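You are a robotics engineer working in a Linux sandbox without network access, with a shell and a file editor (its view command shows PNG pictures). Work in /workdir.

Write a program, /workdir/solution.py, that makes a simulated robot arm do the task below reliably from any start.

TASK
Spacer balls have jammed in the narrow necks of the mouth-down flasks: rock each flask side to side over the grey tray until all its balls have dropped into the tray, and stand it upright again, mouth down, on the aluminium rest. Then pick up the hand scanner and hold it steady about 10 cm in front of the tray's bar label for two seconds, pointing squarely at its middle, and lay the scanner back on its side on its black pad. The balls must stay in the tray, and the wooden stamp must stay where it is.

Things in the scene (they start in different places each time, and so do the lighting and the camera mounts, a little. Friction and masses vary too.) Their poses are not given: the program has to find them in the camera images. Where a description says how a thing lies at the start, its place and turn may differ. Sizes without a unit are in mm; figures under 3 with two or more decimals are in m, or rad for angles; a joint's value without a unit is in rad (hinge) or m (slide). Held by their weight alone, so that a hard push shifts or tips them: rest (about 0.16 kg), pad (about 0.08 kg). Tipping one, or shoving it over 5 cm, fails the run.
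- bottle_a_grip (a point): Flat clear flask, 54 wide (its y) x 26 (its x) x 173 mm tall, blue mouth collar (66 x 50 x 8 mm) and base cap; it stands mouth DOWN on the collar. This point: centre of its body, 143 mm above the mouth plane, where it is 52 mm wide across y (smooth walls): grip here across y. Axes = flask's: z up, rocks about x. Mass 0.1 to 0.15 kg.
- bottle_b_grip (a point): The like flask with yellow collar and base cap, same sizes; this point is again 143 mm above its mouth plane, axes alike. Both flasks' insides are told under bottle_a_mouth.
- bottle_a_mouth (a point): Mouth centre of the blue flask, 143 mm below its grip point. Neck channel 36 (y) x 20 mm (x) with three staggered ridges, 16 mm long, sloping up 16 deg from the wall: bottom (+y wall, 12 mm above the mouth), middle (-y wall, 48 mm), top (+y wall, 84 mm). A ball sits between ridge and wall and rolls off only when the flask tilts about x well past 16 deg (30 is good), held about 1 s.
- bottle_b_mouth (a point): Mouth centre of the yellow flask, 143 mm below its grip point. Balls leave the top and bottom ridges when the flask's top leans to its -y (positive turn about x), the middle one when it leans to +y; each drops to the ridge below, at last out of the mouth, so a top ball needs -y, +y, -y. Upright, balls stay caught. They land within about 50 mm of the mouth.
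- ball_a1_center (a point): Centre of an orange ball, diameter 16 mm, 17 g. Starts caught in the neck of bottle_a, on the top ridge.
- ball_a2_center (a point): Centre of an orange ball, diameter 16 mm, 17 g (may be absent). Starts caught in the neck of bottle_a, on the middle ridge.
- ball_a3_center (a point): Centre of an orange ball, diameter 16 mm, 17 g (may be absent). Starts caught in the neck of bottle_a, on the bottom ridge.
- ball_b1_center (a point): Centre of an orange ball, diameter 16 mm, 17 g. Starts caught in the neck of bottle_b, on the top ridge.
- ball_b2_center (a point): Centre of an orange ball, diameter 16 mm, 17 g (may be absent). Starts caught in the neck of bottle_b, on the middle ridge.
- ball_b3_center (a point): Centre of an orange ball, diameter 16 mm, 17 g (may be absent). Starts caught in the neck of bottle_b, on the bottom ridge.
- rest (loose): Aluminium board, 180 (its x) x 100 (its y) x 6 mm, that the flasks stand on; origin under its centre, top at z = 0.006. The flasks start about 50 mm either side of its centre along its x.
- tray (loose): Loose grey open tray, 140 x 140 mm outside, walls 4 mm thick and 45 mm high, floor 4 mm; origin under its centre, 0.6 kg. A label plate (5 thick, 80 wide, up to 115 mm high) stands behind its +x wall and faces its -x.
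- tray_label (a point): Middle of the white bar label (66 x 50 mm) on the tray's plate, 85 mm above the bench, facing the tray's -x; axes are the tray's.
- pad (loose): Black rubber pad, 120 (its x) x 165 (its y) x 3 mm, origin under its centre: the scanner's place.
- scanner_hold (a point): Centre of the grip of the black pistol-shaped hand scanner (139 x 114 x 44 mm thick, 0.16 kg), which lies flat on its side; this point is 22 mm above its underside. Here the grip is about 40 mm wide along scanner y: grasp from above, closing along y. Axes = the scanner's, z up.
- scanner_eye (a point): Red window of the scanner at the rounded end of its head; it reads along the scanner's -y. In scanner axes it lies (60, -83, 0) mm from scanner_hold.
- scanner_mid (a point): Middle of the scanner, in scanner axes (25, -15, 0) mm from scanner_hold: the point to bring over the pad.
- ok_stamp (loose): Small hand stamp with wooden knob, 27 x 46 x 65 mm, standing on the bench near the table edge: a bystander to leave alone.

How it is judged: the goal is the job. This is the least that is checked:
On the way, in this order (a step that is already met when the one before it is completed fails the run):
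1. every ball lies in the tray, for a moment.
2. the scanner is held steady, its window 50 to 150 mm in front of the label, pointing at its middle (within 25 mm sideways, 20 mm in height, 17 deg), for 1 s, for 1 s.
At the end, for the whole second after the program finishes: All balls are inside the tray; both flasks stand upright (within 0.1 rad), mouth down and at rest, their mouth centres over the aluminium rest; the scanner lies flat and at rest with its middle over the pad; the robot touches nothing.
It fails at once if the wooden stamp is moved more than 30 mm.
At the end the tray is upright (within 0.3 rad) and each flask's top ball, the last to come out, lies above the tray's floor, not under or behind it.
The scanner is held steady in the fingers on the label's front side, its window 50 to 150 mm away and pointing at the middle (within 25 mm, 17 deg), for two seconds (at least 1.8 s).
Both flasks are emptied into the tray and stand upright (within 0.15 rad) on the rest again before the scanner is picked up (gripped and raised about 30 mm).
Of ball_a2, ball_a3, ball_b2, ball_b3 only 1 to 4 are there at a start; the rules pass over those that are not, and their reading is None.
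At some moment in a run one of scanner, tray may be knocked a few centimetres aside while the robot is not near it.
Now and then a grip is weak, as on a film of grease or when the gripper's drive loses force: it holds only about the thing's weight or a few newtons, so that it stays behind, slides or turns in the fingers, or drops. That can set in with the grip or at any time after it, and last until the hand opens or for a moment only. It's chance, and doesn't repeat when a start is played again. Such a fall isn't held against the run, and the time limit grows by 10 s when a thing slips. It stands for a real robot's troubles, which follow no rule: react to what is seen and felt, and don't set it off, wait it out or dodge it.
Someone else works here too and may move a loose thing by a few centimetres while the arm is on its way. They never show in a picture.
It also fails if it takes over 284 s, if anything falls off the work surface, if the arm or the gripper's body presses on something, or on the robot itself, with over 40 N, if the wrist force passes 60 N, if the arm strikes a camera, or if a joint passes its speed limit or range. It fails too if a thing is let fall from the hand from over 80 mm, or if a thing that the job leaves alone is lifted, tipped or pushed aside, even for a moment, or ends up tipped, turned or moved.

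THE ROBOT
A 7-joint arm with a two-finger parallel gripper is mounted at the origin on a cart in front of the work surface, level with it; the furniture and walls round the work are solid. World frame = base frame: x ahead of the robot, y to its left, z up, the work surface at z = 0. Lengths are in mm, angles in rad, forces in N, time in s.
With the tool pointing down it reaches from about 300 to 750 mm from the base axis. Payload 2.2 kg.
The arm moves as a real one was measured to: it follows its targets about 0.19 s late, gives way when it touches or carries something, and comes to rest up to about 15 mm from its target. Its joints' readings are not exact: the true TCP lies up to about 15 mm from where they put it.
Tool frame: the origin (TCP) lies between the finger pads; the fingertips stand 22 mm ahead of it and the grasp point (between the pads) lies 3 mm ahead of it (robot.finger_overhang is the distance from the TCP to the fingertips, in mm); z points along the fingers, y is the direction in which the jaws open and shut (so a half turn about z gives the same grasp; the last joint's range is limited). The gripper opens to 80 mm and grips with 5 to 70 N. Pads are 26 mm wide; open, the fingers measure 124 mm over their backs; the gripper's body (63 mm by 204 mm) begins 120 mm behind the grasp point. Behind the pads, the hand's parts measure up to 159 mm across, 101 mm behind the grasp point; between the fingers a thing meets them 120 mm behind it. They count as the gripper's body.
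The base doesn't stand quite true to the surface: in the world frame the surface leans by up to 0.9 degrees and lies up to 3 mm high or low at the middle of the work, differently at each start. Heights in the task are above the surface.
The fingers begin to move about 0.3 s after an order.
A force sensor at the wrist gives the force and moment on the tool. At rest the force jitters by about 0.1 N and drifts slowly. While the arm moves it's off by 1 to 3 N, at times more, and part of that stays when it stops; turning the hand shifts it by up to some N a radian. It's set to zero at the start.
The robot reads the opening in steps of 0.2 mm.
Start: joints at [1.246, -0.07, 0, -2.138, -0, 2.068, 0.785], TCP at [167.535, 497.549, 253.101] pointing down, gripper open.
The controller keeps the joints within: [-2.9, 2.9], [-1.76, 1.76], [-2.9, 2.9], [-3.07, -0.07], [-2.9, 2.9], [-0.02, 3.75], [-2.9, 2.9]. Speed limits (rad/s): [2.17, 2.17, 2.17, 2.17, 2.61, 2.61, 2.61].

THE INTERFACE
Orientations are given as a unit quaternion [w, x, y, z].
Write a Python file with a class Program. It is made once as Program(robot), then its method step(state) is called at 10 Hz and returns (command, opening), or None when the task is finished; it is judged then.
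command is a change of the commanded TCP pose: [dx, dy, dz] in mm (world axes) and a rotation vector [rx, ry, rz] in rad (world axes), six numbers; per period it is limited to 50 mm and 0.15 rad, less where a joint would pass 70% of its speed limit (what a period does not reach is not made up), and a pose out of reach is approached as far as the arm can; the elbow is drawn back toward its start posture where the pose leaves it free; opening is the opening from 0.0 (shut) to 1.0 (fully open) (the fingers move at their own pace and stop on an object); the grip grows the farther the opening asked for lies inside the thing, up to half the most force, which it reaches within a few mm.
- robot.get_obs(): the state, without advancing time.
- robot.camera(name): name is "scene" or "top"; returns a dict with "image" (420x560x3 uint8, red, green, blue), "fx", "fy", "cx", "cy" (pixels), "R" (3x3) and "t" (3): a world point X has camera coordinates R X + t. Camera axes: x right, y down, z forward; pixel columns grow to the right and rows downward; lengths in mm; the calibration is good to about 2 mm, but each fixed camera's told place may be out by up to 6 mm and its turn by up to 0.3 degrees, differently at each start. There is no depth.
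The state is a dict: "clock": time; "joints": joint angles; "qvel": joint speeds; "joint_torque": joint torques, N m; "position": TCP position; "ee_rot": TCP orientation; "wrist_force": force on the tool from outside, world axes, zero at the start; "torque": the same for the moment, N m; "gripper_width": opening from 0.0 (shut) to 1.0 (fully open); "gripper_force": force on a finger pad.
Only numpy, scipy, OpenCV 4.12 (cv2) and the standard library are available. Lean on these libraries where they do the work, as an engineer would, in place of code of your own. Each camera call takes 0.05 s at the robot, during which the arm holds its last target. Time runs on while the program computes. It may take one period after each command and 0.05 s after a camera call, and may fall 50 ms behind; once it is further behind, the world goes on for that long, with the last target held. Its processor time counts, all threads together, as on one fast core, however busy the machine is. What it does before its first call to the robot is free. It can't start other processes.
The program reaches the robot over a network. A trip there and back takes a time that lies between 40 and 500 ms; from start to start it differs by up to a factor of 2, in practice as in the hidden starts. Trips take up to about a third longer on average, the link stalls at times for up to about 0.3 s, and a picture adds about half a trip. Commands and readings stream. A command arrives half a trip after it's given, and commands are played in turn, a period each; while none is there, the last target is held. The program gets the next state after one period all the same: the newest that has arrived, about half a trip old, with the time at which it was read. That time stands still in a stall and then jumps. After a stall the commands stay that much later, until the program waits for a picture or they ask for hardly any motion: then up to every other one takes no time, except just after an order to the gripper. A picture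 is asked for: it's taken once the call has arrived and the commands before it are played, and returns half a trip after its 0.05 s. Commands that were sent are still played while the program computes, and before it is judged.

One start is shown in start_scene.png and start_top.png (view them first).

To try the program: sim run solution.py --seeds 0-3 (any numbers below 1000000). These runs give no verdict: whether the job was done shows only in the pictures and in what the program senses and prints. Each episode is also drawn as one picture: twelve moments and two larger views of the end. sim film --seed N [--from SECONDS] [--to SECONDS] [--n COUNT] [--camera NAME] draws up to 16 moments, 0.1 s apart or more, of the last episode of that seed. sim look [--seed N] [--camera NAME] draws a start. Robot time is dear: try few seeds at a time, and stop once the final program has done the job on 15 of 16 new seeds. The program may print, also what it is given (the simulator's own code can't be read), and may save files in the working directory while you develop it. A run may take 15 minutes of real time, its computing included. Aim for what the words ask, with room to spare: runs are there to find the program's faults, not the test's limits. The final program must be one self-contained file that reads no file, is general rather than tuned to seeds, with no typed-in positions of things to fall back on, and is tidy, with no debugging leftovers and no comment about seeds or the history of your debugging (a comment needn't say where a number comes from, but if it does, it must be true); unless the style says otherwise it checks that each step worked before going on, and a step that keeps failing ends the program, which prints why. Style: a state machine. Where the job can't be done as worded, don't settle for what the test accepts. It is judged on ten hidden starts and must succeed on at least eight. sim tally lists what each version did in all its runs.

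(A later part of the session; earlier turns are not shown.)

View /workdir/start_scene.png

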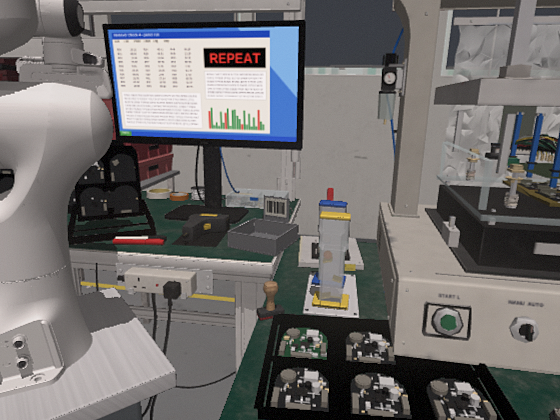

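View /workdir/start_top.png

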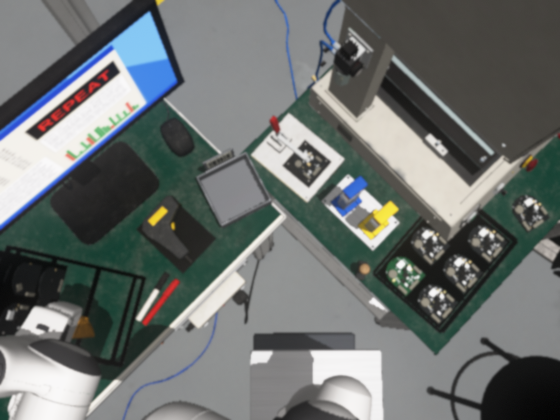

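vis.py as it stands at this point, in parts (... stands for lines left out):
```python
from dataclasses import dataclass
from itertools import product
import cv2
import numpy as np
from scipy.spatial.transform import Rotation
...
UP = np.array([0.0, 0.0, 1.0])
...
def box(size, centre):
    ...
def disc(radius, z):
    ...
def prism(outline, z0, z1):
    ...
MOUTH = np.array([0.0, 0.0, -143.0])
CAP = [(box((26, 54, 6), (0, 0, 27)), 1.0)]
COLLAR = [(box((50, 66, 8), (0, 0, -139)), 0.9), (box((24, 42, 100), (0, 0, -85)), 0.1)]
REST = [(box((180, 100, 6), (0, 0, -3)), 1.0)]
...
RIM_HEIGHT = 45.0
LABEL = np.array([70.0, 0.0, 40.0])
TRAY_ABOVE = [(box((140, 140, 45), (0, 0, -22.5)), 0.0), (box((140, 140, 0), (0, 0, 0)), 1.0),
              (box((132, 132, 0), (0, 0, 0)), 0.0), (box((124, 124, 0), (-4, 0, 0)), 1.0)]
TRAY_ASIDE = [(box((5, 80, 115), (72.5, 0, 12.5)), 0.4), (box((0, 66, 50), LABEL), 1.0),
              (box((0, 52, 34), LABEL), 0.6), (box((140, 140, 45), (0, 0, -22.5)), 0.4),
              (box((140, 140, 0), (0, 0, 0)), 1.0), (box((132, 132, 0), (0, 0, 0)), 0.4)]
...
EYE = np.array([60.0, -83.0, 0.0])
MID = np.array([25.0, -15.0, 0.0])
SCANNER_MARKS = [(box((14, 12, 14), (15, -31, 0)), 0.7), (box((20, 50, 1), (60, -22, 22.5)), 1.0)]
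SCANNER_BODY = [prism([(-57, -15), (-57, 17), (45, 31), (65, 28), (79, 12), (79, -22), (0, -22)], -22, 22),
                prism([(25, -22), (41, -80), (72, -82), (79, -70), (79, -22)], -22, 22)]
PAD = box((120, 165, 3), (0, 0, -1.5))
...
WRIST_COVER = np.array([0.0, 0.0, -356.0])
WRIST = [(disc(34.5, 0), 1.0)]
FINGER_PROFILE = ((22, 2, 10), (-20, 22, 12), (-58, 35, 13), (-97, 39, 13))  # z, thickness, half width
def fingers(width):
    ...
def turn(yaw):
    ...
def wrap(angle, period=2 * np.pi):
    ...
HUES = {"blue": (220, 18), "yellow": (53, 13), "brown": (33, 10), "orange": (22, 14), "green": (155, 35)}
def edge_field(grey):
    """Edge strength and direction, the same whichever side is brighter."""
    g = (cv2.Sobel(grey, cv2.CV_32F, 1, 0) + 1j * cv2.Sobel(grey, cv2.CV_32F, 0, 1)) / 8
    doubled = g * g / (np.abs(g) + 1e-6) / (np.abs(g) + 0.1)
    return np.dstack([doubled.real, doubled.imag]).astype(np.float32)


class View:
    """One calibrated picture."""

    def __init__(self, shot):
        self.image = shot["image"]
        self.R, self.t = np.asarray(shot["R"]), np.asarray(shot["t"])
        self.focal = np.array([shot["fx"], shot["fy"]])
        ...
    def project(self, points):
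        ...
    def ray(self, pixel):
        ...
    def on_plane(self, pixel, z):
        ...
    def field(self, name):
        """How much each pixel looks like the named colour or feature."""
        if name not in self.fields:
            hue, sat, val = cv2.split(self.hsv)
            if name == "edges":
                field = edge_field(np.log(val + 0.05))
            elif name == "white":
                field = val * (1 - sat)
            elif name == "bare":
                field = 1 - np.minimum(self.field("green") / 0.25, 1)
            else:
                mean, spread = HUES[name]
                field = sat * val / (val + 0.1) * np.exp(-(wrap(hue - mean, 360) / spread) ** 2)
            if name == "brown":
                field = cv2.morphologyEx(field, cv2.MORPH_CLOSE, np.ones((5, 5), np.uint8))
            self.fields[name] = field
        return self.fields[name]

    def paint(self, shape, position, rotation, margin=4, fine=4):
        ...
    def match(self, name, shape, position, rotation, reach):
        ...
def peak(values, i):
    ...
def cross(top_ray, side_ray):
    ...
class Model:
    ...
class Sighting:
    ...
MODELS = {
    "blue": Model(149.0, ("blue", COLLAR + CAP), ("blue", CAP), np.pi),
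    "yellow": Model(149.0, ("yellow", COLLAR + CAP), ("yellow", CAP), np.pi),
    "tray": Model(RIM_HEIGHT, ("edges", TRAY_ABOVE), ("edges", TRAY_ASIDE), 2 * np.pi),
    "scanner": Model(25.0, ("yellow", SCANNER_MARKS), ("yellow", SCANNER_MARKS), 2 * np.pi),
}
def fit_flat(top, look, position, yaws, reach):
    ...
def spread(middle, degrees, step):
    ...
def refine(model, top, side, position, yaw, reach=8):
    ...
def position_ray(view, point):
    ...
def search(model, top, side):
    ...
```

```bash
cd /workdir; cat > solution.py <<'E'
"""Rock the balls out of two flasks into the tray, then scan the tray's label.

Things are found by matching drawn models against both cameras. The hand is found the same
way, which cancels most of the cameras' and the joints' errors. The job is a state machine:
each state is a generator that yields arm commands and returns the next state.
Lengths are in mm, angles in rad, forces in N.
"""
from collections import Counter
from dataclasses import dataclass
from enum import Enum, auto
from itertools import product

import cv2
import numpy as np
from scipy.spatial.transform import Rotation

cv2.setNumThreads(1)

UP = np.array([0.0, 0.0, 1.0])
PERIOD = 0.1


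def turn(yaw):
    return Rotation.from_rotvec(UP * yaw)


def wrap(angle, period=2 * np.pi):
    return (angle + period / 2) % period - period / 2


def bearing(point):
    return np.arctan2(point[1], point[0])


def at_height(point, z):
    return np.r_[point[:2], z]


# ------------------------------------------------------------------------------- shapes
# A shape is a list of (vertices of a convex part, shade), painted in order.

def box(size, centre):
    return np.array(list(product((-0.5, 0.5), repeat=3))) * size + centre


def disc(radius):
    a = np.linspace(0, 2 * np.pi, 32, endpoint=False)
    return radius * np.c_[np.cos(a), np.sin(a), 0 * a]


def prism(outline, z0, z1):
    return np.array([(x, y, z) for x, y in outline for z in (z0, z1)], float)


# Flask: origin at its grip point.
FLASKS = ("blue", "yellow")
MOUTH = np.array([0.0, 0.0, -143.0])
CAP = [(box((26, 54, 6), (0, 0, 27)), 1.0)]
COLLAR = [(box((50, 66, 8), (0, 0, -139)), 0.9), (box((24, 42, 100), (0, 0, -85)), 0.1)]
NECK = [(box((0, 34, 96), (0, 0, -80)), 1.0)]
REST = [(box((180, 100, 6), (0, 0, 3)), 1.0)]

# Tray: origin at the middle of its rim.
LABEL = np.array([70.0, 0.0, 40.0])
TRAY_BODY = box((140, 140, 45), (0, 0, -22.5))
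TRAY_RIM, TRAY_OPENING = box((140, 140, 0), (0, 0, 0)), box((132, 132, 0), (0, 0, 0))
TRAY_ABOVE = [(TRAY_BODY, 0.0), (TRAY_RIM, 1.0), (TRAY_OPENING, 0.0), (box((124, 124, 0), (-4, 0, 0)), 1.0)]
TRAY_ASIDE = [(box((5, 80, 115), (72.5, 0, 12.5)), 0.4), (box((0, 66, 50), LABEL), 1.0),
              (box((0, 52, 34), LABEL), 0.6), (TRAY_BODY, 0.4), (TRAY_RIM, 1.0), (TRAY_OPENING, 0.4)]

# Scanner: origin at its hold point. Its marks are the yellow trigger and the yellow side patch.
EYE = np.array([60.0, -83.0, 0.0])
MID = np.array([25.0, -15.0, 0.0])
SCANNER_MARKS = [(box((14, 11, 14), (15, -28, 0)), 0.7), (box((20, 50, 1), (60, -22, 22.5)), 1.0)]
SCANNER_BODY = [prism([(-57, -15), (-57, 17), (45, 31), (65, 28), (79, 12), (79, -22), (0, -22)], -22, 22),
                prism([(25, -22), (41, -80), (72, -82), (79, -70), (79, -22)], -22, 22)]
PAD = box((120, 165, 3), (0, 0, 1.5))

# Hand, in the tool frame. The dark round cover on the wrist lies on the tool axis.
WRIST_COVER = np.array([0.0, 0.0, -356.0])
WRIST = [(disc(34.5), 1.0)]
FINGER_PROFILE = ((22, 2, 10), (-20, 22, 12), (-58, 35, 13), (-97, 39, 13))  # z, thickness, half width
FULL_OPENING = 80.0


def fingers(width):
    return [(np.array([(front * half, side * (width / 2 + back * thick), z)
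                       for z, thick, half in FINGER_PROFILE for front in (-1, 1) for back in (0, 1)]), 1.0)
            for side in (-1, 1)]


@dataclass(frozen=True)
class Model:
    """What is known of a thing beforehand."""
    height: float         # of its origin above the bench
    above: tuple          # (field, shape) for the top camera
    aside: tuple          # (field, shape) for the scene camera
    period: float         # the turn after which it looks the same
    least_score: float    # of a believable match
    width: float = 0.0    # between the pads when gripped
    opening: float = 0.0  # of the hand as it comes down


MODELS = {name: Model(149.0, (name, COLLAR + CAP), (name, CAP), np.pi, 0.7, 53.0, 80.0) for name in FLASKS}
MODELS["tray"] = Model(45.0, ("edges", TRAY_ABOVE), ("edges", TRAY_ASIDE), 2 * np.pi, 0.22)
MODELS["scanner"] = Model(25.0, ("yellow", SCANNER_MARKS), ("yellow", SCANNER_MARKS), 2 * np.pi, 0.6, 43.0, 72.0)


# ------------------------------------------------------------------------------- vision

HUES = {"blue": (220, 18), "yellow": (53, 13), "brown": (33, 10), "orange": (25, 16), "green": (155, 35)}  # degrees


def edge_field(grey):
    """Edge strength and direction, the same whichever side is brighter."""
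    g = (cv2.Sobel(grey, cv2.CV_32F, 1, 0) + 1j * cv2.Sobel(grey, cv2.CV_32F, 0, 1)) / 8
    doubled = g * g / (np.abs(g) + 1e-6) / (np.abs(g) + 0.1)
    return np.dstack([doubled.real, doubled.imag]).astype(np.float32)


def peak(values, i):
    """The index of a maximum, refined by a parabola through its neighbours."""
    if not 0 < i < len(values) - 1:
        return float(i)
    a, b, c = values[i - 1:i + 2]
    return i + 0.5 * (a - c) / min(a - 2 * b + c, -1e-9)


class View:
    """One calibrated picture."""

    def __init__(self, shot):
        self.rgb = shot["image"].astype(np.float32) / 255
        self.R, self.t = np.asarray(shot["R"]), np.asarray(shot["t"])
        self.focal = np.array([shot["fx"], shot["fy"]])
        self.centre = np.array([shot["cx"], shot["cy"]])
        self.origin = -self.R.T @ self.t
        self.fields = {}

    def project(self, points):
        p = points @ self.R.T + self.t
        return p[..., :2] / p[..., 2:] * self.focal + self.centre

    def ray(self, pixel):
        d = self.R.T @ np.r_[(pixel - self.centre) / self.focal, 1.0]
        return d / np.linalg.norm(d)

    def on_plane(self, pixel, z):
        d = self.ray(pixel)
        return self.origin + d * (z - self.origin[2]) / d[2]

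    def scale(self, point):
        """Millimetres per pixel at a point."""
        return (self.R @ point + self.t)[2] / self.focal[0]

    def field(self, name):
        """How much each pixel looks like the named colour or feature."""
        if name not in self.fields:
            self.fields[name] = self.make_field(name)
        return self.fields[name]

    def make_field(self, name):
        hue, sat, val = cv2.split(cv2.cvtColor(self.rgb, cv2.COLOR_RGB2HSV))
        if name == "edges":
            return edge_field(np.log(val + 0.05))
        if name == "white":
            return val * (1 - sat)
        if name == "black":
            return np.clip(1 - self.field("green") / 0.25, 0, 1) * np.clip((0.5 - val) / 0.1, 0, 1)
        if name == "red":
            return cv2.GaussianBlur((self.rgb[..., 0] - self.rgb[..., 1]) / (val + 0.05), (0, 0), 1.0)
        mean, width = HUES[name]
        field = sat * val / (val + 0.1) * np.exp(-(wrap(hue - mean, 360) / width) ** 2)
        if name == "brown":  # fill the gaps between the fingers' ribs
            field = cv2.morphologyEx(field, cv2.MORPH_CLOSE, np.ones((5, 5), np.uint8))
        return field

    def paint(self, shape, position, rotation, margin=4, fine=4):
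        """Draw a shape as this camera would see it: (patch, pixel of its corner)."""
        outlines = [self.project(rotation.apply(part) + position) for part, _ in shape]
        every = np.vstack(outlines)
        corner = np.floor(every.min(0)).astype(int) - margin
        w, h = np.ceil(every.max(0)).astype(int) + margin + 1 - corner
        canvas = np.zeros((h * fine, w * fine), np.float32)
        for outline, (_, shade) in zip(outlines, shape):
            points = np.round(((outline - corner + 0.5) * fine - 0.5) * 16).astype(np.int32)
            cv2.fillConvexPoly(canvas, cv2.convexHull(points), shade, shift=4)
        patch = cv2.resize(canvas, (w, h), interpolation=cv2.INTER_AREA)
        return cv2.GaussianBlur(patch, (0, 0), 0.8), corner

    def window(self, name, corner, patch, border=0):
        """The part of a field that lies under a patch, with a border round it."""
        size = np.array(patch.shape[1::-1]) + 2 * border
        move = np.float32(np.c_[np.eye(2), border - corner])
        return cv2.warpAffine(self.field(name), move, tuple(size), flags=cv2.INTER_NEAREST)

    def inside(self, name, shape, position, rotation):
        """A field's values within a shape."""
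        patch, corner = self.paint(shape, position, rotation)
        return self.window(name, corner, patch)[patch > 0.5]

    def match(self, name, shape, position, rotation, reach):
        """Slide a shape up to `reach` pixels over a field: (best score, pixel of its origin)."""
        patch, corner = self.paint(shape, position, rotation)
        if name == "edges":
            patch = edge_field(patch)
        window = self.window(name, corner, patch, reach)
        window[::2] += 0.06  # a little contrast everywhere, so that blank areas score nothing
        scores = cv2.matchTemplate(window, patch, cv2.TM_CCOEFF_NORMED)
        _, best, _, (u, v) = cv2.minMaxLoc(scores)
        shift = np.array([peak(scores[v], u), peak(scores[:, u], v)]) - reach
        return best, self.project(position) + shift


@dataclass
class Sighting:
    """The pose of a level thing as the cameras have it."""
    position: np.ndarray
    yaw: float
    score: float
    pixel: np.ndarray = None  # of its origin in the scene camera
    bias: np.ndarray = None   # what the scene camera adds to the top camera's estimate

    def point(self, local):
        return self.position + turn(self.yaw).apply(local)

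    def local(self, point):
        return turn(-self.yaw).apply(point - self.position)


def cross(top_ray, side_ray):
    """The point nearest two (origin, direction) rays; the scene camera is the sharper one."""
    top, side = (weight * (np.eye(3) - np.outer(d, d)) for weight, (_, d) in ((1, top_ray), (4, side_ray)))
    return np.linalg.solve(top + side, top @ top_ray[0] + side @ side_ray[0])


def spread(middle, degrees, step):
    return middle + np.radians(np.arange(-degrees, degrees + 0.1, step))


def fit_above(top, look, position, yaw, reach):
    """Fit a (field, shape) in the top view, from a rough pose."""
    for degrees, step, pixels in ((24, 6, reach), (6, 2, 3)):
        yaws = spread(yaw, degrees, step)
        scores, found = zip(*(top.match(*look, position, turn(y), pixels) for y in yaws))
        best = int(np.argmax(scores))
        yaw = np.interp(peak(scores, best), np.arange(len(yaws)), yaws)
        position = top.on_plane(found[best], position[2])
    return Sighting(position, yaw, scores[best])


def refine(model, top, side, position, yaw, reach):
    """Fit a thing in both views, from a rough pose."""
    above = fit_above(top, model.above, at_height(position, model.height), yaw, reach)
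    score, pixel = side.match(*model.aside, above.position, turn(above.yaw), 11)
    position = cross((top.origin, top.ray(top.project(above.position))), (side.origin, side.ray(pixel)))
    return Sighting(position, above.yaw, min(above.score, score), pixel, position - above.position)


def search(model, top, side):
    """Find a thing anywhere in front of the arm and within its reach."""
    candidates = []
    for direction, yaw in product(np.radians((-35, 0, 35)), np.arange(0, model.period, np.radians(10))):
        middle = turn(direction).apply([520.0, 0.0, model.height])
        score, pixel = top.match(*model.above, middle, turn(yaw), 85)
        candidates.append((score, top.on_plane(pixel, model.height), yaw))
    distinct = []
    for _, position, yaw in sorted(candidates, key=lambda c: -c[0]):
        if all(np.linalg.norm(position - p) > 25 or abs(wrap(yaw - y, model.period)) > 0.7 for p, y in distinct):
            distinct.append((position, yaw))
    return max((refine(model, top, side, *pose, 8) for pose in distinct[:6]), key=lambda s: s.score)


def fit_pad(top, scanner):
    """Find the pad from the black outline that it makes together with the scanner."""
    seen_at = scanner.position - scanner.bias
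    body, corner = top.paint([(part, 1.0) for part in SCANNER_BODY], seen_at, turn(scanner.yaw))
    field = top.field("black").copy()
    covered = field[corner[1]:corner[1] + body.shape[0], corner[0]:corner[0] + body.shape[1]]
    covered += (0.5 - covered) * body  # what the scanner hides speaks neither for nor against
    top.fields["pad"] = field
    middle = at_height(seen_at + turn(scanner.yaw).apply(MID), 0.0)
    pad = max((fit_above(top, ("pad", [(PAD, 1.0)]), middle, scanner.yaw + np.pi / 2 + a, 28) for a in (-0.4, 0.4)),
              key=lambda s: s.score)
    pad.position += scanner.bias
    return pad


def count_balls(top, tray):
    """The number of balls in the tray, from the orange area on its floor."""
    orange = top.inside("orange", [(TRAY_OPENING, 1.0)], tray.position - tray.bias - 20 * UP, turn(tray.yaw))
    return (orange > 0.25).sum() * top.scale(tray.position) ** 2 / (np.pi * 8 ** 2)


# ------------------------------------------------------------------------------- motion

HAND_DOWN = Rotation.from_rotvec([np.pi, 0, 0])


def down(yaw):
    return turn(yaw) * HAND_DOWN


class Slip(Exception):
    """The thing in the hand is lost or no longer firmly held."""


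class Fault(Exception):
    """A step did not work."""


class Arm:
    """Motion primitives: generators that yield one command per period."""

    def __init__(self, robot, state):
        self.robot, self.state = robot, state
        self.target, self.target_rotation = self.position.copy(), self.rotation
        self.opening = FULL_OPENING
        self.grip_width = None  # while set, the grip is watched

    @property
    def position(self):
        return np.asarray(self.state["position"])

    @property
    def rotation(self):
        return Rotation.from_quat(self.state["ee_rot"], scalar_first=True)

    @property
    def width(self):
        return self.state["gripper_width"] * FULL_OPENING

    @property
    def force(self):
        return np.asarray(self.state["wrist_force"])

    def send(self, position, rotation):
        command = np.r_[position - self.target, (rotation * self.target_rotation.inv()).as_rotvec()]
        self.target, self.target_rotation = position, rotation
        yield command
        if self.grip_width is not None and self.width < self.grip_width - 12:
            raise Slip("the hand is empty")

    def wait(self, seconds):
        for _ in range(round(seconds / PERIOD)):
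            yield from self.send(self.target, self.target_rotation)

    def look(self, *cameras):
        """Come to rest and take pictures; a picture also waits for the commands under way."""
        yield from self.wait(0.4)
        views = [View(self.robot.camera(name)) for name in cameras]
        yield from self.wait(0.1)
        return views

    def follow(self, pose_at, seconds, max_force=None):
        """Run smoothly through pose_at(0..1); fault if the force changes by over max_force."""
        start = self.force
        for u in np.linspace(0, 1, max(3, int(np.ceil(seconds / PERIOD))) + 1)[1:]:
            yield from self.send(*pose_at(u * u * (3 - 2 * u)))
            if max_force is not None and np.linalg.norm(self.force - start) > max_force:
                yield from self.move(self.position, max_force=None)
                raise Fault("the hand met something")

    def move(self, position, rotation=None, speed=160.0, max_force=15.0):
        """Go straight to a pose at a mean speed in mm/s."""
        start, start_rotation = self.target, self.target_rotation
        swing = np.zeros(3) if rotation is None else (rotation * start_rotation.inv()).as_rotvec()
        distance = np.linalg.norm(position - start)
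        seconds = max(distance / speed, np.linalg.norm(swing) / 0.6, np.sqrt(distance / 150))
        yield from self.follow(
            lambda u: (start + u * (position - start), Rotation.from_rotvec(u * swing) * start_rotation),
            seconds, max_force)

    def trim(self, position, rotation, tolerance=1.5):
        """Take out what the arm falls short of a pose by."""
        for _ in range(3):
            yield from self.look("scene")
            error, swing = position - self.position, rotation * self.rotation.inv()
            if np.linalg.norm(error) < tolerance and swing.magnitude() < 0.012:
                return
            yield from self.move(self.target + error, swing * self.target_rotation)

    def set_opening(self, opening):
        """Order the fingers and wait until they have stopped."""
        self.opening = opening
        yield from self.wait(0.5)
        yield from self.look("scene")
        for _ in range(10):
            before = self.width
            yield from self.wait(0.3)
            if abs(self.width - before) < 0.3:
                return

    def touch_down(self, travel):
        """Sink slowly until the load rests on something; True if it does within `travel`."""
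        yield from self.look("scene")
        free = self.force[2]
        for _ in range(round(travel / 1.2)):
            yield from self.send(self.target - 1.2 * UP, self.target_rotation)
            if self.force[2] - free > 4.0:
                break
        yield from self.look("scene")
        pressing = self.force[2] - free
        if pressing > 6.0:
            yield from self.move(self.target + UP * min((pressing - 4.0) / 2.5, 8.0), max_force=None)
        return pressing > 2.0


# ------------------------------------------------------------------------------ the job

LOOKOUT = np.array([310.0, 30.0, 260.0])  # from here the arm hides nothing from either camera
TRAVEL_HEIGHT = 245.0                     # of the empty hand: clears the flasks
GRIP_ABOVE = 2.0                          # the TCP's height over a thing's origin
CARRY_LIFT = 72.0                         # takes a thing's underside well over the tray's walls
SIDESTEP = 80.0                           # round the other flask
POUR_HEIGHT = 12.0                        # of the mouth over the tray's rim
LEAN = np.radians(33)
LEAN_INWARD = np.radians(22)              # leans point a little toward the base, clear of the furniture
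LEAN_HOLD = 1.3
SCAN_DISTANCE = 100.0
SCAN_TIME = 2.5
MAX_TRIES = 4


class State(Enum):
    SURVEY = auto()
    APPROACH = auto()
    GRASP = auto()
    LIFT = auto()
    CARRY = auto()
    ROCK = auto()
    INSPECT = auto()
    STAND_FLASK = auto()
    AIM = auto()
    SCAN = auto()
    LAY_SCANNER = auto()
    RELEASE = auto()
    DONE = auto()
    FAILED = auto()


class Program:
    def __init__(self, robot):
        self.robot = robot
        self.arm = None
        self.machine = self.run()
        self.seen = {}                # name -> Sighting
        self.offset = np.zeros(3)     # where the cameras see the hand, less where the joints put it
        self.thing = None             # name of the thing being worked on
        self.in_hand = np.zeros(3)    # its origin in the tool frame
        self.hand_to_thing = None     # its rotation in the tool frame
        self.route = []               # the flask's way from its place to the tray
        self.finished = set()         # flasks that are empty, and the scanner once it has scanned
        self.tries = Counter()

    def step(self, state):
        if self.arm is None:
            self.arm = Arm(self.robot, state)
        self.arm.state = state
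        command = next(self.machine, None)
        return None if command is None else (command, self.arm.opening / FULL_OPENING)

    def say(self, text):
        print(f"{self.arm.state['clock']:6.1f} s  {text}")

    def run(self):
        state = State.SURVEY
        while state not in (State.DONE, State.FAILED):
            try:
                state = yield from getattr(self, state.name.lower())()
            except (Fault, Slip) as trouble:
                state = self.recover(state, trouble)
        yield from self.arm.wait(0.5)

    def recover(self, state, trouble):
        """The state to go on with after a step went wrong."""
        self.say(f"{state.name} ({self.thing}): {trouble}")
        self.tries[state, self.thing] += 1
        if self.tries[state, self.thing] >= MAX_TRIES:
            self.say(f"giving up: {state.name} keeps failing")
            return State.FAILED
        if self.arm.grip_width is None:
            return State.SURVEY
        if isinstance(trouble, Slip):
            return State.RELEASE
        return State.LAY_SCANNER if self.thing == "scanner" else State.STAND_FLASK

    # Seeing

    def find(self, name, top, side):
        """Update a thing's pose: near where it was, or failing that anywhere."""
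        model, last = MODELS[name], self.seen.get(name)
        found = last and refine(model, top, side, last.position, last.yaw, 26)
        if not found or found.score < model.least_score:
            found = search(model, top, side)
        if found.score < model.least_score:
            raise Fault(f"cannot find {name}")
        self.seen[name] = found

    def find_rest(self, top):
        blue, yellow = (self.seen[name] for name in FLASKS)
        guess = self.seen.get("rest") or Sighting((blue.position + yellow.position) / 2,
                                                  bearing(blue.position - yellow.position), 0.0)
        rest = fit_above(top, ("white", REST), at_height(guess.position, 0.0), guess.yaw, 20)
        rest.position += (blue.bias + yellow.bias) / 2
        if turn(rest.yaw).apply([0, 1, 0]) @ rest.position > 0:
            rest.yaw += np.pi  # its +y side is the one toward the robot
        self.seen["rest"] = rest

    def has_moved(self, name, side):
        """Whether the scene camera sees a thing elsewhere than when it was last found."""
        model, last = MODELS[name], self.seen[name]
        _, pixel = side.match(*model.aside, last.position, turn(last.yaw), 26)
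        moved = side.on_plane(pixel, last.position[2]) - side.on_plane(last.pixel, last.position[2])
        self.say(f"DBG moved {name} {moved.round(1)} {_:.2f}")
        return np.linalg.norm(moved) > 8

    def find_hand(self, top, side):
        """Measure the offset between cameras and joints, from the wrist cover and the fingers."""
        position, rotation = self.arm.position, self.arm.rotation
        to_cover = rotation.apply(WRIST_COVER)
        cover_score, cover = top.match("edges", WRIST, position + to_cover, rotation, 16)
        finger_score, tcp = side.match("brown", fingers(self.arm.width), position, rotation, 14)
        self.say(f"DBG hand {cover_score:.2f} {finger_score:.2f}")
        if cover_score < 0.3 or finger_score < 0.6:
            raise Fault("cannot see the hand")
        self.offset = cross((top.origin - to_cover, top.ray(cover)), (side.origin, side.ray(tcp))) - position
        self.say(f"DBG offset {self.offset.round(1)}")

    def held_pose(self):
        """Where the cameras should see the thing in the hand."""
        rotation = self.arm.rotation
        return self.arm.position + self.offset + rotation.apply(self.in_hand), rotation * self.hand_to_thing

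    def held_error(self, side, look):
        """How far right of and above its expected place the scene camera sees a held part."""
        position, rotation = self.held_pose()
        score, pixel = side.match(*look, position, rotation, 22)
        error = (pixel - side.project(position)) * side.scale(position) * (1, -1)
        self.say(f"DBG held {score:.2f} {error.round(1)} w {self.arm.width:.1f} f {self.arm.state['gripper_force']:.1f}")
        return error

    def check_hold(self, side):
        """Follow a thing that has crept down in the fingers; fault if it has gone far."""
        if self.thing in FLASKS:
            self.held_error(side, (self.thing, COLLAR))
        sideways, rise = self.held_error(side, MODELS[self.thing].aside)
        if rise < -5 and self.thing in FLASKS:
            self.in_hand[2] -= rise
        if rise < -8 or abs(sideways) > 10:
            raise Fault("it has slipped in the fingers")

    # Poses

    def tool_pose(self, position, rotation):
        """The TCP pose that puts the held thing at a pose given as the cameras see it."""
        tool = rotation * self.hand_to_thing.inv()
        return position - self.offset - tool.apply(self.in_hand), tool

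    def carry_to(self, position, yaw, speed=120.0):
        yield from self.arm.move(*self.tool_pose(position, turn(yaw)), speed)

    def grip_yaw(self):
        """The thing's yaw; of a flask's two, the one that faces away from the base."""
        thing = self.seen[self.thing]
        facing = bearing(thing.position)
        return facing + wrap(thing.yaw - facing, np.pi)

    def grip_pose(self):
        return self.seen[self.thing].position - self.offset + GRIP_ABOVE * UP, down(self.grip_yaw())

    def flask_place(self):
        """The held flask's spot on the rest: its own end, a little toward the robot."""
        rest, flask = self.seen["rest"], self.seen[self.thing]
        other = rest.local(self.other_flask().position)
        spot = rest.point([-np.sign(other[0]) * np.clip(100 - abs(other[0]), 48, 62), 9.0, 0.0])
        facing = bearing(spot)
        return at_height(spot, flask.position[2]), facing + wrap(rest.yaw - facing, np.pi)

    def other_flask(self):
        return self.seen[FLASKS[self.thing == FLASKS[0]]]

    def flask_route(self, place):
        """Waypoints from above a place on the rest to above the tray, round the other flask."""
        rest, tray, other = self.seen["rest"], self.seen["tray"], self.other_flask()
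        start, blocker = rest.local(place), rest.local(other.position)
        goal = rest.local(tray.position)
        points = [start + (0, 8, 0)]
        if (blocker[0] - start[0]) * (goal[0] - start[0]) > 0:
            ahead = np.sign(goal[0] - start[0])
            points += [(blocker[0] - ahead * 70, blocker[1] + SIDESTEP, 0), (blocker[0] + ahead * 20, blocker[1] + SIDESTEP, 0)]
        return [at_height(rest.point(p), place[2] + CARRY_LIFT) for p in points]

    def rock_pose(self, share):
        """The TCP pose with the mouth over the tray's middle and a share (-1..1) of the full lean."""
        tray = self.seen["tray"]
        rotation = turn(bearing(tray.position) - share * LEAN_INWARD) * Rotation.from_rotvec([share * LEAN, 0, 0])
        return self.tool_pose(tray.position + POUR_HEIGHT * UP - rotation.apply(MOUTH), rotation)

    def scan_pose(self):
        tray = self.seen["tray"]
        yaw = tray.yaw + np.pi / 2
        return tray.point(LABEL - (SCAN_DISTANCE, 0, 0)) - turn(yaw).apply(EYE), yaw

    def scanner_place(self):
        """A pose along the pad, near its middle, that keeps scanner and fingers off the tray."""
        pad, tray, scanner = self.seen["pad"], self.seen["tray"], self.seen["scanner"]
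        along = scanner.yaw + wrap(pad.yaw + np.pi / 2 - scanner.yaw, np.pi)
        outline = np.vstack(SCANNER_BODY + [box((30, 110, 0), (0, 0, 0))])
        walls = cv2.convexHull(np.float32(tray.point(TRAY_RIM)[:, :2]))
        options = []
        for dx, dy, twist in product(range(-30, 31, 10), range(-30, 31, 10), (-0.3, 0.0, 0.3)):
            position = pad.point([dx, dy, 0]) - turn(along + twist).apply(MID)
            points = np.float32(position + turn(along + twist).apply(outline))[:, :2]
            hull = cv2.convexHull(points)
            gap = min(-cv2.pointPolygonTest(shape, tuple(map(float, p)), True)
                      for shape, corners in ((walls, points), (hull, walls[:, 0])) for p in corners)
            options.append((np.hypot(dx, dy) + 40 * abs(twist) + 4 * max(0, 18 - gap), position, along + twist))
        _, position, yaw = min(options, key=lambda option: option[0])
        return at_height(position, scanner.position[2]), yaw

    # States

    def survey(self):
        """Look at everything from the lookout, check the work so far and choose what is next."""
        arm = self.arm
        if arm.target[2] < TRAVEL_HEIGHT - 10:
            yield from arm.move(at_height(arm.target, TRAVEL_HEIGHT), max_force=None)
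        yield from arm.move(LOOKOUT, down(np.radians(45)), 200.0)
        top, side = yield from arm.look("top", "scene")
        for name in MODELS:
            self.find(name, top, side)
        self.find_rest(top)
        self.seen["pad"] = fit_pad(top, self.seen["scanner"])
        self.say("DBG " + " | ".join(f"{n} {s.position.round()} {np.degrees(s.yaw):.0f} {s.score:.2f}" for n, s in self.seen.items()))
        self.say(f"DBG balls {count_balls(top, self.seen['tray']):.2f}")
        for name in sorted(FLASKS, key=lambda n: np.linalg.norm(self.seen[n].position - self.seen["tray"].position)):
            on_rest = np.all(np.abs(self.seen["rest"].local(self.seen[name].position)[:2]) < (75, 32))
            if name not in self.finished or not on_rest:
                self.thing = name
                return State.APPROACH
        on_pad = np.all(np.abs(self.seen["pad"].local(self.seen["scanner"].point(MID))[:2]) < (45, 60))
        if "scanner" not in self.finished or not on_pad:
            self.thing = "scanner"
            return State.APPROACH
        self.say("done")
        return State.DONE

    def approach(self):
        """Hover over the thing, find the hand there and check that the thing has stayed put."""
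        arm = self.arm
        arm.opening = MODELS[self.thing].opening
        position, rotation = self.grip_pose()
        yield from arm.move(at_height(position, TRAVEL_HEIGHT), rotation, 200.0)
        if self.thing == "scanner":
            yield from arm.move(position + 110 * UP)
        top, side = yield from arm.look("top", "scene")
        self.find_hand(top, side)
        if self.has_moved(self.thing, side):
            raise Fault("it has been moved")
        return State.GRASP

    def grasp(self):
        arm, model = self.arm, MODELS[self.thing]
        position, rotation = self.grip_pose()
        yield from arm.move(position + 65 * UP, rotation)
        yield from arm.trim(position + 65 * UP, rotation, 2.5)
        side, = yield from arm.look("scene")
        if self.has_moved(self.thing, side):
            raise Fault("it has been moved")
        yield from arm.move(arm.target + position - arm.position, speed=45.0, max_force=8.0)
        yield from arm.trim(position, rotation)
        yield from arm.set_opening(0.0)
        if abs(arm.width - model.width) > 8:
            width = arm.width
            yield from arm.set_opening(model.opening)
            raise Fault(f"the fingers stopped at {width:.0f} mm")
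        thing = self.seen[self.thing]
        arm.grip_width = arm.width
        self.in_hand = arm.rotation.inv().apply(thing.position - self.offset - arm.position)
        self.say(f"DBG in hand {self.in_hand.round(1)} w {arm.width:.1f} F {arm.force.round(1)}")
        self.in_hand[1] = 0.0
        self.hand_to_thing = rotation.inv() * turn(self.grip_yaw() if self.thing in FLASKS else thing.yaw)
        return State.LIFT

    def lift(self):
        """Raise the thing a little and see that it comes along."""
        arm = self.arm
        away = turn(self.seen["rest"].yaw).apply([0, 3.0, 0]) if self.thing in FLASKS else 0.0
        yield from arm.move(arm.target + 22 * UP + away, speed=40.0)
        side, = yield from arm.look("scene")
        self.check_hold(side)
        if self.thing == "scanner":
            return State.LAY_SCANNER if self.thing in self.finished else State.AIM
        return State.STAND_FLASK if self.thing in self.finished else State.CARRY

    def carry(self):
        """Take the flask over the tray, looking at the tray before and after the trip."""
        arm = self.arm
        flask = self.seen[self.thing]
        yaw = self.grip_yaw()
        route = self.flask_route(flask.position)
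        yield from self.carry_to(route[0], yaw)
        self.route = route[:1]
        top, side = yield from arm.look("top", "scene")
        self.check_hold(side)
        self.say(f"DBG red {self.redness(side)}")
        self.find("tray", top, side)
        tray = self.seen["tray"]
        for point in route[1:]:
            yield from self.carry_to(point, yaw)
            self.route.append(point)
        yield from self.carry_to(at_height(tray.position, route[0][2]), bearing(tray.position))
        side, = yield from arm.look("scene")
        self.check_hold(side)
        if self.has_moved("tray", side):
            raise Fault("the tray has been moved")
        return State.ROCK

    def redness(self, side):
        red = side.inside("red", NECK, *self.held_pose())
        return (np.percentile(red, [50, 90, 98, 100])).round(3)

    def rock(self):
        """Lean left and right twice about the mouth, which frees a top ball whichever way it faces."""
        arm = self.arm
        yield from arm.move(*self.rock_pose(0), speed=60.0)
        shares = (0, 1, -1, 1, -1, 0)
        for start, end in zip(shares, shares[1:]):
            yield from arm.follow(lambda u: self.rock_pose(start + u * (end - start)), 1.0 + abs(end - start), 15.0)
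            if end:
                yield from arm.wait(LEAN_HOLD - 0.5)
                side, = yield from arm.look("scene")
                p, r = self.rock_pose(end)
                self.say(f"DBG lean err {(arm.position + arm.rotation.apply([0,0,145]) - p - r.apply([0,0,145])).round(1)} {np.degrees((arm.rotation*r.inv()).as_rotvec()).round(1)} q {arm.state['joints'].round(2)}")
                self.held_error(side, (self.thing, CAP))
        return State.INSPECT

    def inspect(self):
        """Face the flask to the scene camera and look for balls in its neck."""
        arm, tray = self.arm, self.seen["tray"]
        position = at_height(tray.position, self.route[0][2])
        yield from self.carry_to(position, bearing(tray.position) + 0.5)
        top, side = yield from arm.look("top", "scene")
        self.check_hold(side)
        self.say(f"DBG red {self.redness(side)}")
        self.find_rest(top)
        self.finished.add(self.thing)
        return State.STAND_FLASK

    def stand_flask(self):
        arm = self.arm
        place, yaw = self.flask_place()
        route = self.flask_route(place)
        if self.route:
            for point in route[::-1]:
                yield from self.carry_to(point, yaw)
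        yield from self.carry_to(place + 14 * UP, yaw, 60.0)
        self.route = []
        yield from arm.trim(*self.tool_pose(place + 10 * UP, turn(yaw)), 3.0)
        if not (yield from arm.touch_down(30.0)):
            self.say("DBG no touch")
        self.seen[self.thing].position, self.seen[self.thing].yaw = place, yaw
        return State.RELEASE

    def aim(self):
        """Bring the scanner's window squarely before the label."""
        arm = self.arm
        yield from arm.move(arm.target + (CARRY_LIFT - 22) * UP)
        position, yaw = self.scan_pose()
        yield from self.carry_to(position + 8 * UP, yaw)
        yield from arm.trim(*self.tool_pose(position, turn(yaw)), 3.0)
        return State.SCAN

    def scan(self):
        """Hold still, checking before and after that scanner and tray are where they should be."""
        for seconds in (0.0, SCAN_TIME):
            yield from self.arm.wait(seconds)
            top, side = yield from self.arm.look("top", "scene")
            self.check_hold(side)
            if self.has_moved("tray", side):
                raise Fault("the tray has been moved")
        self.finished.add("scanner")
        return State.LAY_SCANNER

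    def lay_scanner(self):
        arm = self.arm
        place, yaw = self.scanner_place()
        yield from self.carry_to(at_height(place, self.held_pose()[0][2] + 8), yaw)
        yield from self.carry_to(place + 12 * UP, yaw, 60.0)
        if not (yield from arm.touch_down(30.0)):
            self.say("DBG no touch")
        self.seen["scanner"].position, self.seen["scanner"].yaw = place, yaw
        return State.RELEASE

    def release(self):
        arm = self.arm
        arm.grip_width = None
        yield from arm.set_opening(MODELS[self.thing].opening)
        yield from arm.move(arm.target + 60 * UP, speed=70.0, max_force=None)
        return State.SURVEY
E
sed -i 's/^    def say(self, text):/    def say(self, text):/' solution.py
cat > tail.py <<'E'

import pickle as _pk, time as _tm
_P=Program
class _R:
    def __init__(s,r,o): s.r=r; s.o=o
    def camera(s,n):
        c=s.r.camera(n); s.o.pics.append((n,c,s.o.arm.state,s.o.name(),s.o.thing,dict(offset=s.o.offset.copy(),in_hand=s.o.in_hand.copy(),seen={k:(v.position.copy(),v.yaw) for k,v in s.o.seen.items()}))); return c
class Program(_P):
    def __init__(s,r):
        s.pics=[];s.log=[];super().__init__(_R(r,s)); s.fn='d/run_%d.pkl'%(_tm.time()*1000); s.n=0
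    def name(s):
        g=s.machine.gi_yieldfrom
        return s.cur
    def step(s,st):
        if not s.log: print(s.fn); s.cur='survey'
        c=super().step(st)
        g=s.machine.gi_yieldfrom if c is not None else None
        if g is not None: s.cur=g.__name__
        s.log.append((st,s.arm.target,s.cur,s.arm.opening))
        s.n+=1
        if c is None or s.n%150==0: _pk.dump((s.log,s.pics),open(s.fn,'wb'))
        return c
E
cat solution.py tail.py > dev.py; time sim run dev.py --seeds 0-1
```

```text
seed 0: ran (114.15 s, 0.42 s of it while the program computed)
  peaks (forces smoothed over 0.04 s; joint_speed as a share of its limit): {'wrist_N': 6.84, 'joint_speed': 0.39}; upsets: ['scanner knocked at 37.9 s']
  printed:
    d/run_1799221398997.pkl
       3.5 s  DBG blue [ 548. -120.  152.] 58 0.91 | yellow [ 473. -191.  151.] 42 0.94 | tray [541. 212.  53.] 17 0.37 | scanner [394. 318.  34.] 63 0.89 | rest [ 508. -149.    3.] 47 0.44 | pad [414. 323.   9.] 145 0.74
       3.5 s  DBG balls 0.00
       6.4 s  DBG hand 0.57 0.93
       6.4 s  DBG offset [4.  5.5 0.4]
       6.4 s  DBG moved blue [-0.6 -0.4  0. ] 0.89
       9.4 s  DBG moved blue [-0.6 -0.4 -0. ] 0.89
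      13.3 s  DBG in hand [-0.1  0.2  2.9] w 51.0 F [-0.1 -0.1  1.9]
      14.7 s  DBG held 0.54 [-5.2  0.7] w 51.0 f 34.9
      14.7 s  DBG held 0.85 [-0.6 -0.4] w 51.0 f 34.9
      16.3 s  DBG held 0.51 [-5.9  1.3] w 51.0 f 34.9
      16.3 s  DBG held 0.87 [-0.7 -0. ] w 51.0 f 34.9
      16.3 s  DBG red [0.03  0.122 0.129 0.141]
      19.9 s  DBG held 0.86 [-6.4  0.6] w 51.0 f 34.9
      19.9 s  DBG held 0.77 [-10.9   0.8] w 51.0 f 34.9
      19.9 s  CARRY (blue): it has slipped in the fingers
      35.2 s  DBG blue [ 530. -107.  153.] 47 0.92 | yellow [ 473. -191.  151.] 43 0.93 | tray [542. 212.  53.] 17 0.37 | scanner [394. 318.  34.] 63 0.89 | rest [ 509. -149.    3.] 47 0.37 | pad [414. 323.   9.] 145 0.74
      35.2 s  DBG balls 0.00
      37.6 s  DBG hand 0.54 0.85
      37.6 s  DBG offset [3.1 5.2 0.4]
      37.6 s  DBG moved blue [-0.6 -0.4  0. ] 0.92
      40.7 s  DBG moved blue [-0.8 -0.6  0. ] 0.92
      44.6 s  DBG in hand [0.8 0.1 2.8] w 51.0 F [ 0.5 -0.4  0.3]
      45.9 s  DBG held 0.57 [-5.2  0.7] w 51.0 f 34.9
      45.9 s  DBG held 0.89 [-3.1 -0.3] w 51.0 f 34.9
      47.6 s  DBG held 0.64 [-4.7  0.6] w 51.0 f 34.9
      47.6 s  DBG held 0.91 [-2.3 -0.2] w 51.0 f 34.9
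      47.6 s  DBG red [0.03  0.116 0.137 0.141]
      51.0 s  DBG held 0.87 [-4.9  0.6] w 51.0 f 34.9
      51.0 s  DBG held 0.77 [-11.5   0.6] w 51.0 f 34.9
      51.0 s  CARRY (blue): it has slipped in the fingers
      65.5 s  DBG blue [ 533. -105.  152.] 47 0.92 | yellow [ 473. -191.  151.] 42 0.93 | tray [542. 213.  53.] 17 0.35 | scanner [353. 324.  33.] 39 0.88 | rest [ 509. -149.    3.] 47 0.37 | pad [415. 323.   8.] 146 0.74
      65.5 s  DBG balls 0.00
      68.0 s  DBG hand 0.55 0.86
      68.0 s  DBG offset [3.2 5.2 0.4]
      68.0 s  DBG moved blue [-0.6 -0.1  0. ] 0.91
      71.1 s  DBG moved blue [-0.8 -0.4  0. ] 0.92
      75.0 s  DBG in hand [0.7 0.1 2.8] w 51.0 F [ 0.2 -0.3  0.8]
      76.4 s  DBG held 0.57 [-5.1  1.3] w 51.0 f 34.9
      76.4 s  DBG held 0.87 [-2.6 -0.4] w 51.0 f 34.9
      78.0 s  DBG held 0.63 [-4.7  0.8] w 51.0 f 34.9
      78.0 s  DBG held 0.91 [-2.1 -0.2] w 51.0 f 34.9
      78.0 s  DBG red [0.03  0.116 0.136 0.14 ]
      81.6 s  DBG held 0.86 [-4.7  0.6] w 51.0 f 34.9
      81.6 s  DBG held 0.77 [-11.7   0.7] w 51.0 f 34.9
      81.6 s  CARRY (blue): it has slipped in the fingers
      96.4 s  DBG blue [ 532. -105.  152.] 48 0.92 | yellow [ 473. -191.  151.] 42 0.93 | tray [542. 213.  53.] 17 0.35 | scanner [353. 323.  34.] 39 0.89 | rest [ 509. -149.    3.] 47 0.37 | pad [416. 323.   9.] 146 0.74
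      96.4 s  DBG balls 0.00
      98.8 s  DBG hand 0.53 0.86
      98.8 s  DBG offset [3.3 5.2 0.5]
      98.8 s  DBG moved blue [-0.5 -0.4  0. ] 0.91
     101.9 s  DBG moved blue [-0.6 -0.7  0. ] 0.92
     105.8 s  DBG in hand [0.7 0.  2.9] w 51.0 F [ 0.6 -0.1  1. ]
     107.1 s  DBG held 0.57 [-5.3  1.3] w 51.0 f 34.9
     107.1 s  DBG held 0.87 [-2.7 -0.5] w 51.0 f 34.9
     108.7 s  DBG held 0.63 [-4.8  0.7] w 51.0 f 34.9
     108.7 s  DBG held 0.90 [-2.2 -0.2] w 51.0 f 34.9
     108.7 s  DBG red [0.029 0.115 0.136 0.139]
     112.2 s  DBG held 0.87 [-4.9  0.6] w 51.0 f 34.9
     112.2 s  DBG held 0.76 [-11.4   0.7] w 51.0 f 34.9
     112.2 s  CARRY (blue): it has slipped in the fingers
     112.2 s  giving up: CARRY keeps failing
seed 1: ran (170.98 s, 0.36 s of it while the program computed)
  peaks (forces smoothed over 0.04 s; joint_speed as a share of its limit): {'wrist_N': 7.52, 'joint_speed': 0.46}; upsets: ['tray knocked at 39.9 s']
  printed:
    d/run_1799221398997.pkl
       3.5 s  DBG blue [526. -72. 146.] 42 0.93 | yellow [ 463. -155.  147.] 30 0.94 | tray [530. 183.  41.] 23 0.37 | scanner [389. 344.  24.] 64 0.85 | rest [526. -75.  -2.] 50 0.48 | pad [404. 331.  -1.] 145 0.75
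       3.5 s  DBG balls 0.00
       6.2 s  DBG hand 0.57 0.93
       6.2 s  DBG offset [ 1.2  7.7 -4.2]
       6.2 s  DBG moved blue [-0.5 -0.5  0. ] 0.93
       9.4 s  DBG moved blue [-0.5 -0.4  0. ] 0.93
      13.3 s  DBG in hand [-0.3  0.1  2.6] w 51.2 F [-0.3  0.   0.4]
      14.7 s  DBG held 0.52 [-4.5 -6.6] w 51.3 f 10.3
      14.7 s  DBG held 0.88 [-1.1 -7.2] w 51.3 f 10.3
      16.5 s  DBG held 0.59 [-3.8  0.3] w 51.3 f 10.3
      16.5 s  DBG held 0.89 [-1.3  0.2] w 51.3 f 10.3
      16.5 s  DBG red [0.024 0.13  0.157 0.162]
      19.4 s  DBG held 0.89 [-6.5 -0.2] w 51.3 f 10.3
      19.4 s  DBG held 0.76 [-6.5  0.8] w 51.3 f 10.3
      19.4 s  DBG moved tray [ 0.4 -0.4  0. ] 0.32
      23.4 s  DBG lean err [-6.2 -2.7 -7.6] [-0.8  1.6  0.5] q [-0.03  0.07 -0.04 -2.23  0.69  2.14  0.34]
      23.4 s  DBG held 0.73 [-1.9  5.4] w 51.3 f 10.3
      28.0 s  DBG lean err [-5.1 -1.4 -8.3] [-0.6  1.5 -0.7] q [ 0.58  0.07  0.13 -2.24 -0.71  2.15  1.23]
      28.0 s  DBG held 0.78 [-10.4  -4.9] w 51.3 f 10.3
      32.6 s  DBG lean err [-0.9 -5.1 -9. ] [-1.3  0.8 -0. ] q [ 0.04  0.07 -0.1  -2.24  0.69  2.16  0.34]
      32.6 s  DBG held 0.74 [-2.1  5.2] w 51.3 f 10.3
      37.2 s  DBG lean err [-3.5  1.  -8.7] [-0.2  1.3 -0.4] q [ 0.59  0.07  0.11 -2.25 -0.71  2.16  1.23]
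      37.2 s  DBG held 0.77 [-10.5  -4.9] w 51.3 f 10.3
      41.3 s  DBG held 0.91 [-4.9 -0.1] w 51.3 f 10.3
      41.3 s  DBG held 0.87 [-3.5  0.1] w 51.3 f 10.3
      41.3 s  DBG red [0.023 0.036 0.037 0.038]
      55.9 s  DBG blue [520. -68. 146.] 42 0.94 | yellow [ 463. -155.  147.] 31 0.94 | tray [505. 230.  42.] 34 0.38 | scanner [386. 346.  24.] 60 0.85 | rest [529. -76.  -2.] 48 0.45 | pad [399. 336.  -1.] 138 0.75
      55.9 s  DBG balls 3.04
      58.2 s  DBG hand 0.56 0.95
      58.2 s  DBG offset [ 0.9  6.1 -4.1]
      58.2 s  DBG moved yellow [-0.9 -0.8  0. ] 0.94
      61.4 s  DBG moved yellow [-0.9 -0.8  0. ] 0.94
      65.3 s  DBG in hand [0.2 0.4 2.8] w 50.2 F [-0.6 -0.2  1.1]
      66.7 s  DBG held 0.78 [-2.3  1. ] w 50.2 f 34.9
      66.7 s  DBG held 0.88 [-1.5  0.2] w 50.2 f 34.9
      68.4 s  DBG held 0.80 [-0.7  1.2] w 50.2 f 34.9
      68.4 s  DBG held 0.88 [-1.5  0.1] w 50.2 f 34.9
      68.4 s  DBG red [0.024 0.095 0.134 0.138]
      72.8 s  DBG held 0.86 [-5.9  0.5] w 50.2 f 34.9
      72.8 s  DBG held 0.80 [-8.2  0.6] w 50.2 f 34.9
      72.8 s  DBG moved tray [ 0.2 -0.1  0. ] 0.30
      76.8 s  DBG lean err [-6.  -3.3 -7. ] [-0.9  1.5  0.4] q [ 0.06  0.06 -0.02 -2.26  0.7   2.16  0.34]
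      76.8 s  DBG held 0.77 [-5.5  6.4] w 50.2 f 35.0
      81.4 s  DBG lean err [-5.  -1.7 -8.7] [-0.7  1.4 -0.6] q [ 0.67  0.06  0.13 -2.27 -0.72  2.17  1.24]
      81.4 s  DBG held 0.84 [-8.1 -2.4] w 50.2 f 34.9
      86.1 s  DBG lean err [-1.3 -4.9 -8. ] [-1.3  0.7  0. ] q [ 0.15  0.06 -0.11 -2.26  0.7   2.18  0.33]
      86.1 s  DBG held 0.77 [-5.6  6.4] w 50.2 f 35.0
      90.7 s  DBG lean err [-4.   0.2 -8.5] [-0.3  1.3 -0.4] q [ 0.68  0.06  0.11 -2.27 -0.72  2.18  1.24]
      90.7 s  DBG held 0.84 [-8.1 -2.4] w 50.2 f 35.0
      94.6 s  DBG held 0.86 [-5.   0.5] w 50.2 f 35.0
      94.6 s  DBG held 0.87 [-4.   0.7] w 50.2 f 35.0
      94.6 s  DBG red [0.024 0.039 0.045 0.051]
     110.2 s  DBG blue [520. -69. 146.] 43 0.94 | yellow [ 450. -137.  147.] 43 0.94 | tray [505. 230.  41.] 34 0.38 | scanner [386. 349.  24.] 58 0.86 | rest [528. -77.  -2.] 47 0.44 | pad [401. 335.  -1.] 138 0.75
     110.2 s  DBG balls 5.26
     112.5 s  DBG hand 0.53 0.94
     112.5 s  DBG offset [ 1.4  6.9 -4.4]
     112.5 s  DBG moved yellow [-1.  -0.7  0. ] 0.94
     115.6 s  DBG moved yellow [-1.  -0.7  0. ] 0.94
     119.5 s  DBG in hand [ 1.3 -0.1  2.7] w 50.2 F [-0.2  0.4  0.3]
     120.9 s  DBG held 0.75 [-2.7  1.1] w 50.2 f 35.0
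     120.9 s  DBG held 0.92 [-0.5  0.2] w 50.2 f 35.0
     133.2 s  DBG blue [520. -68. 146.] 43 0.93 | yellow [ 471. -110.  147.] 47 0.95 | tray [505. 230.  41.] 34 0.38 | scanner [386. 346.  24.] 60 0.86 | rest [ 496. -111.   -2.] 44 0.35 | pad [399. 336.  -1.] 138 0.76
     133.2 s  DBG balls 5.26
     136.9 s  DBG hand 0.66 0.88
     136.9 s  DBG offset [-1.6 10.3 -5.1]
     136.9 s  DBG moved scanner [0. 0. 0.] 0.86
     140.3 s  DBG moved scanner [ 0.1 -0.1  0. ] 0.83
     145.3 s  DBG in hand [0.9 0.1 2.7] w 39.5 F [-1.  -0.3  2.3]
     146.7 s  DBG held 0.48 [ 6.8 -0.3] w 39.5 f 36.6
     152.3 s  DBG held 0.66 [-5.9 -0.5] w 39.5 f 36.6
     152.3 s  DBG moved tray [-0.4 -1.   0. ] 0.16
     155.8 s  DBG held 0.67 [-6.1 -0.3] w 39.5 f 36.6
     155.8 s  DBG moved tray [-0.8 -1.5  0. ] 0.17
     169.0 s  DBG blue [520. -68. 146.] 43 0.93 | yellow [ 471. -110.  147.] 47 0.95 | tray [505. 230.  41.] 34 0.39 | scanner [369. 322.  23.] 48 0.85 | rest [ 496. -111.   -2.] 44 0.36 | pad [400. 334.  -2.] 138 0.74
     169.0 s  DBG balls 5.26
     169.0 s  done
seed 0 drawn, picture: /workdir/pics/film_12_0.png
seed 1 drawn, picture: /workdir/pics/film_12_1.png
2 run

real	8m10.541s
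user	0m0.091s
sys	0m0.037s
```

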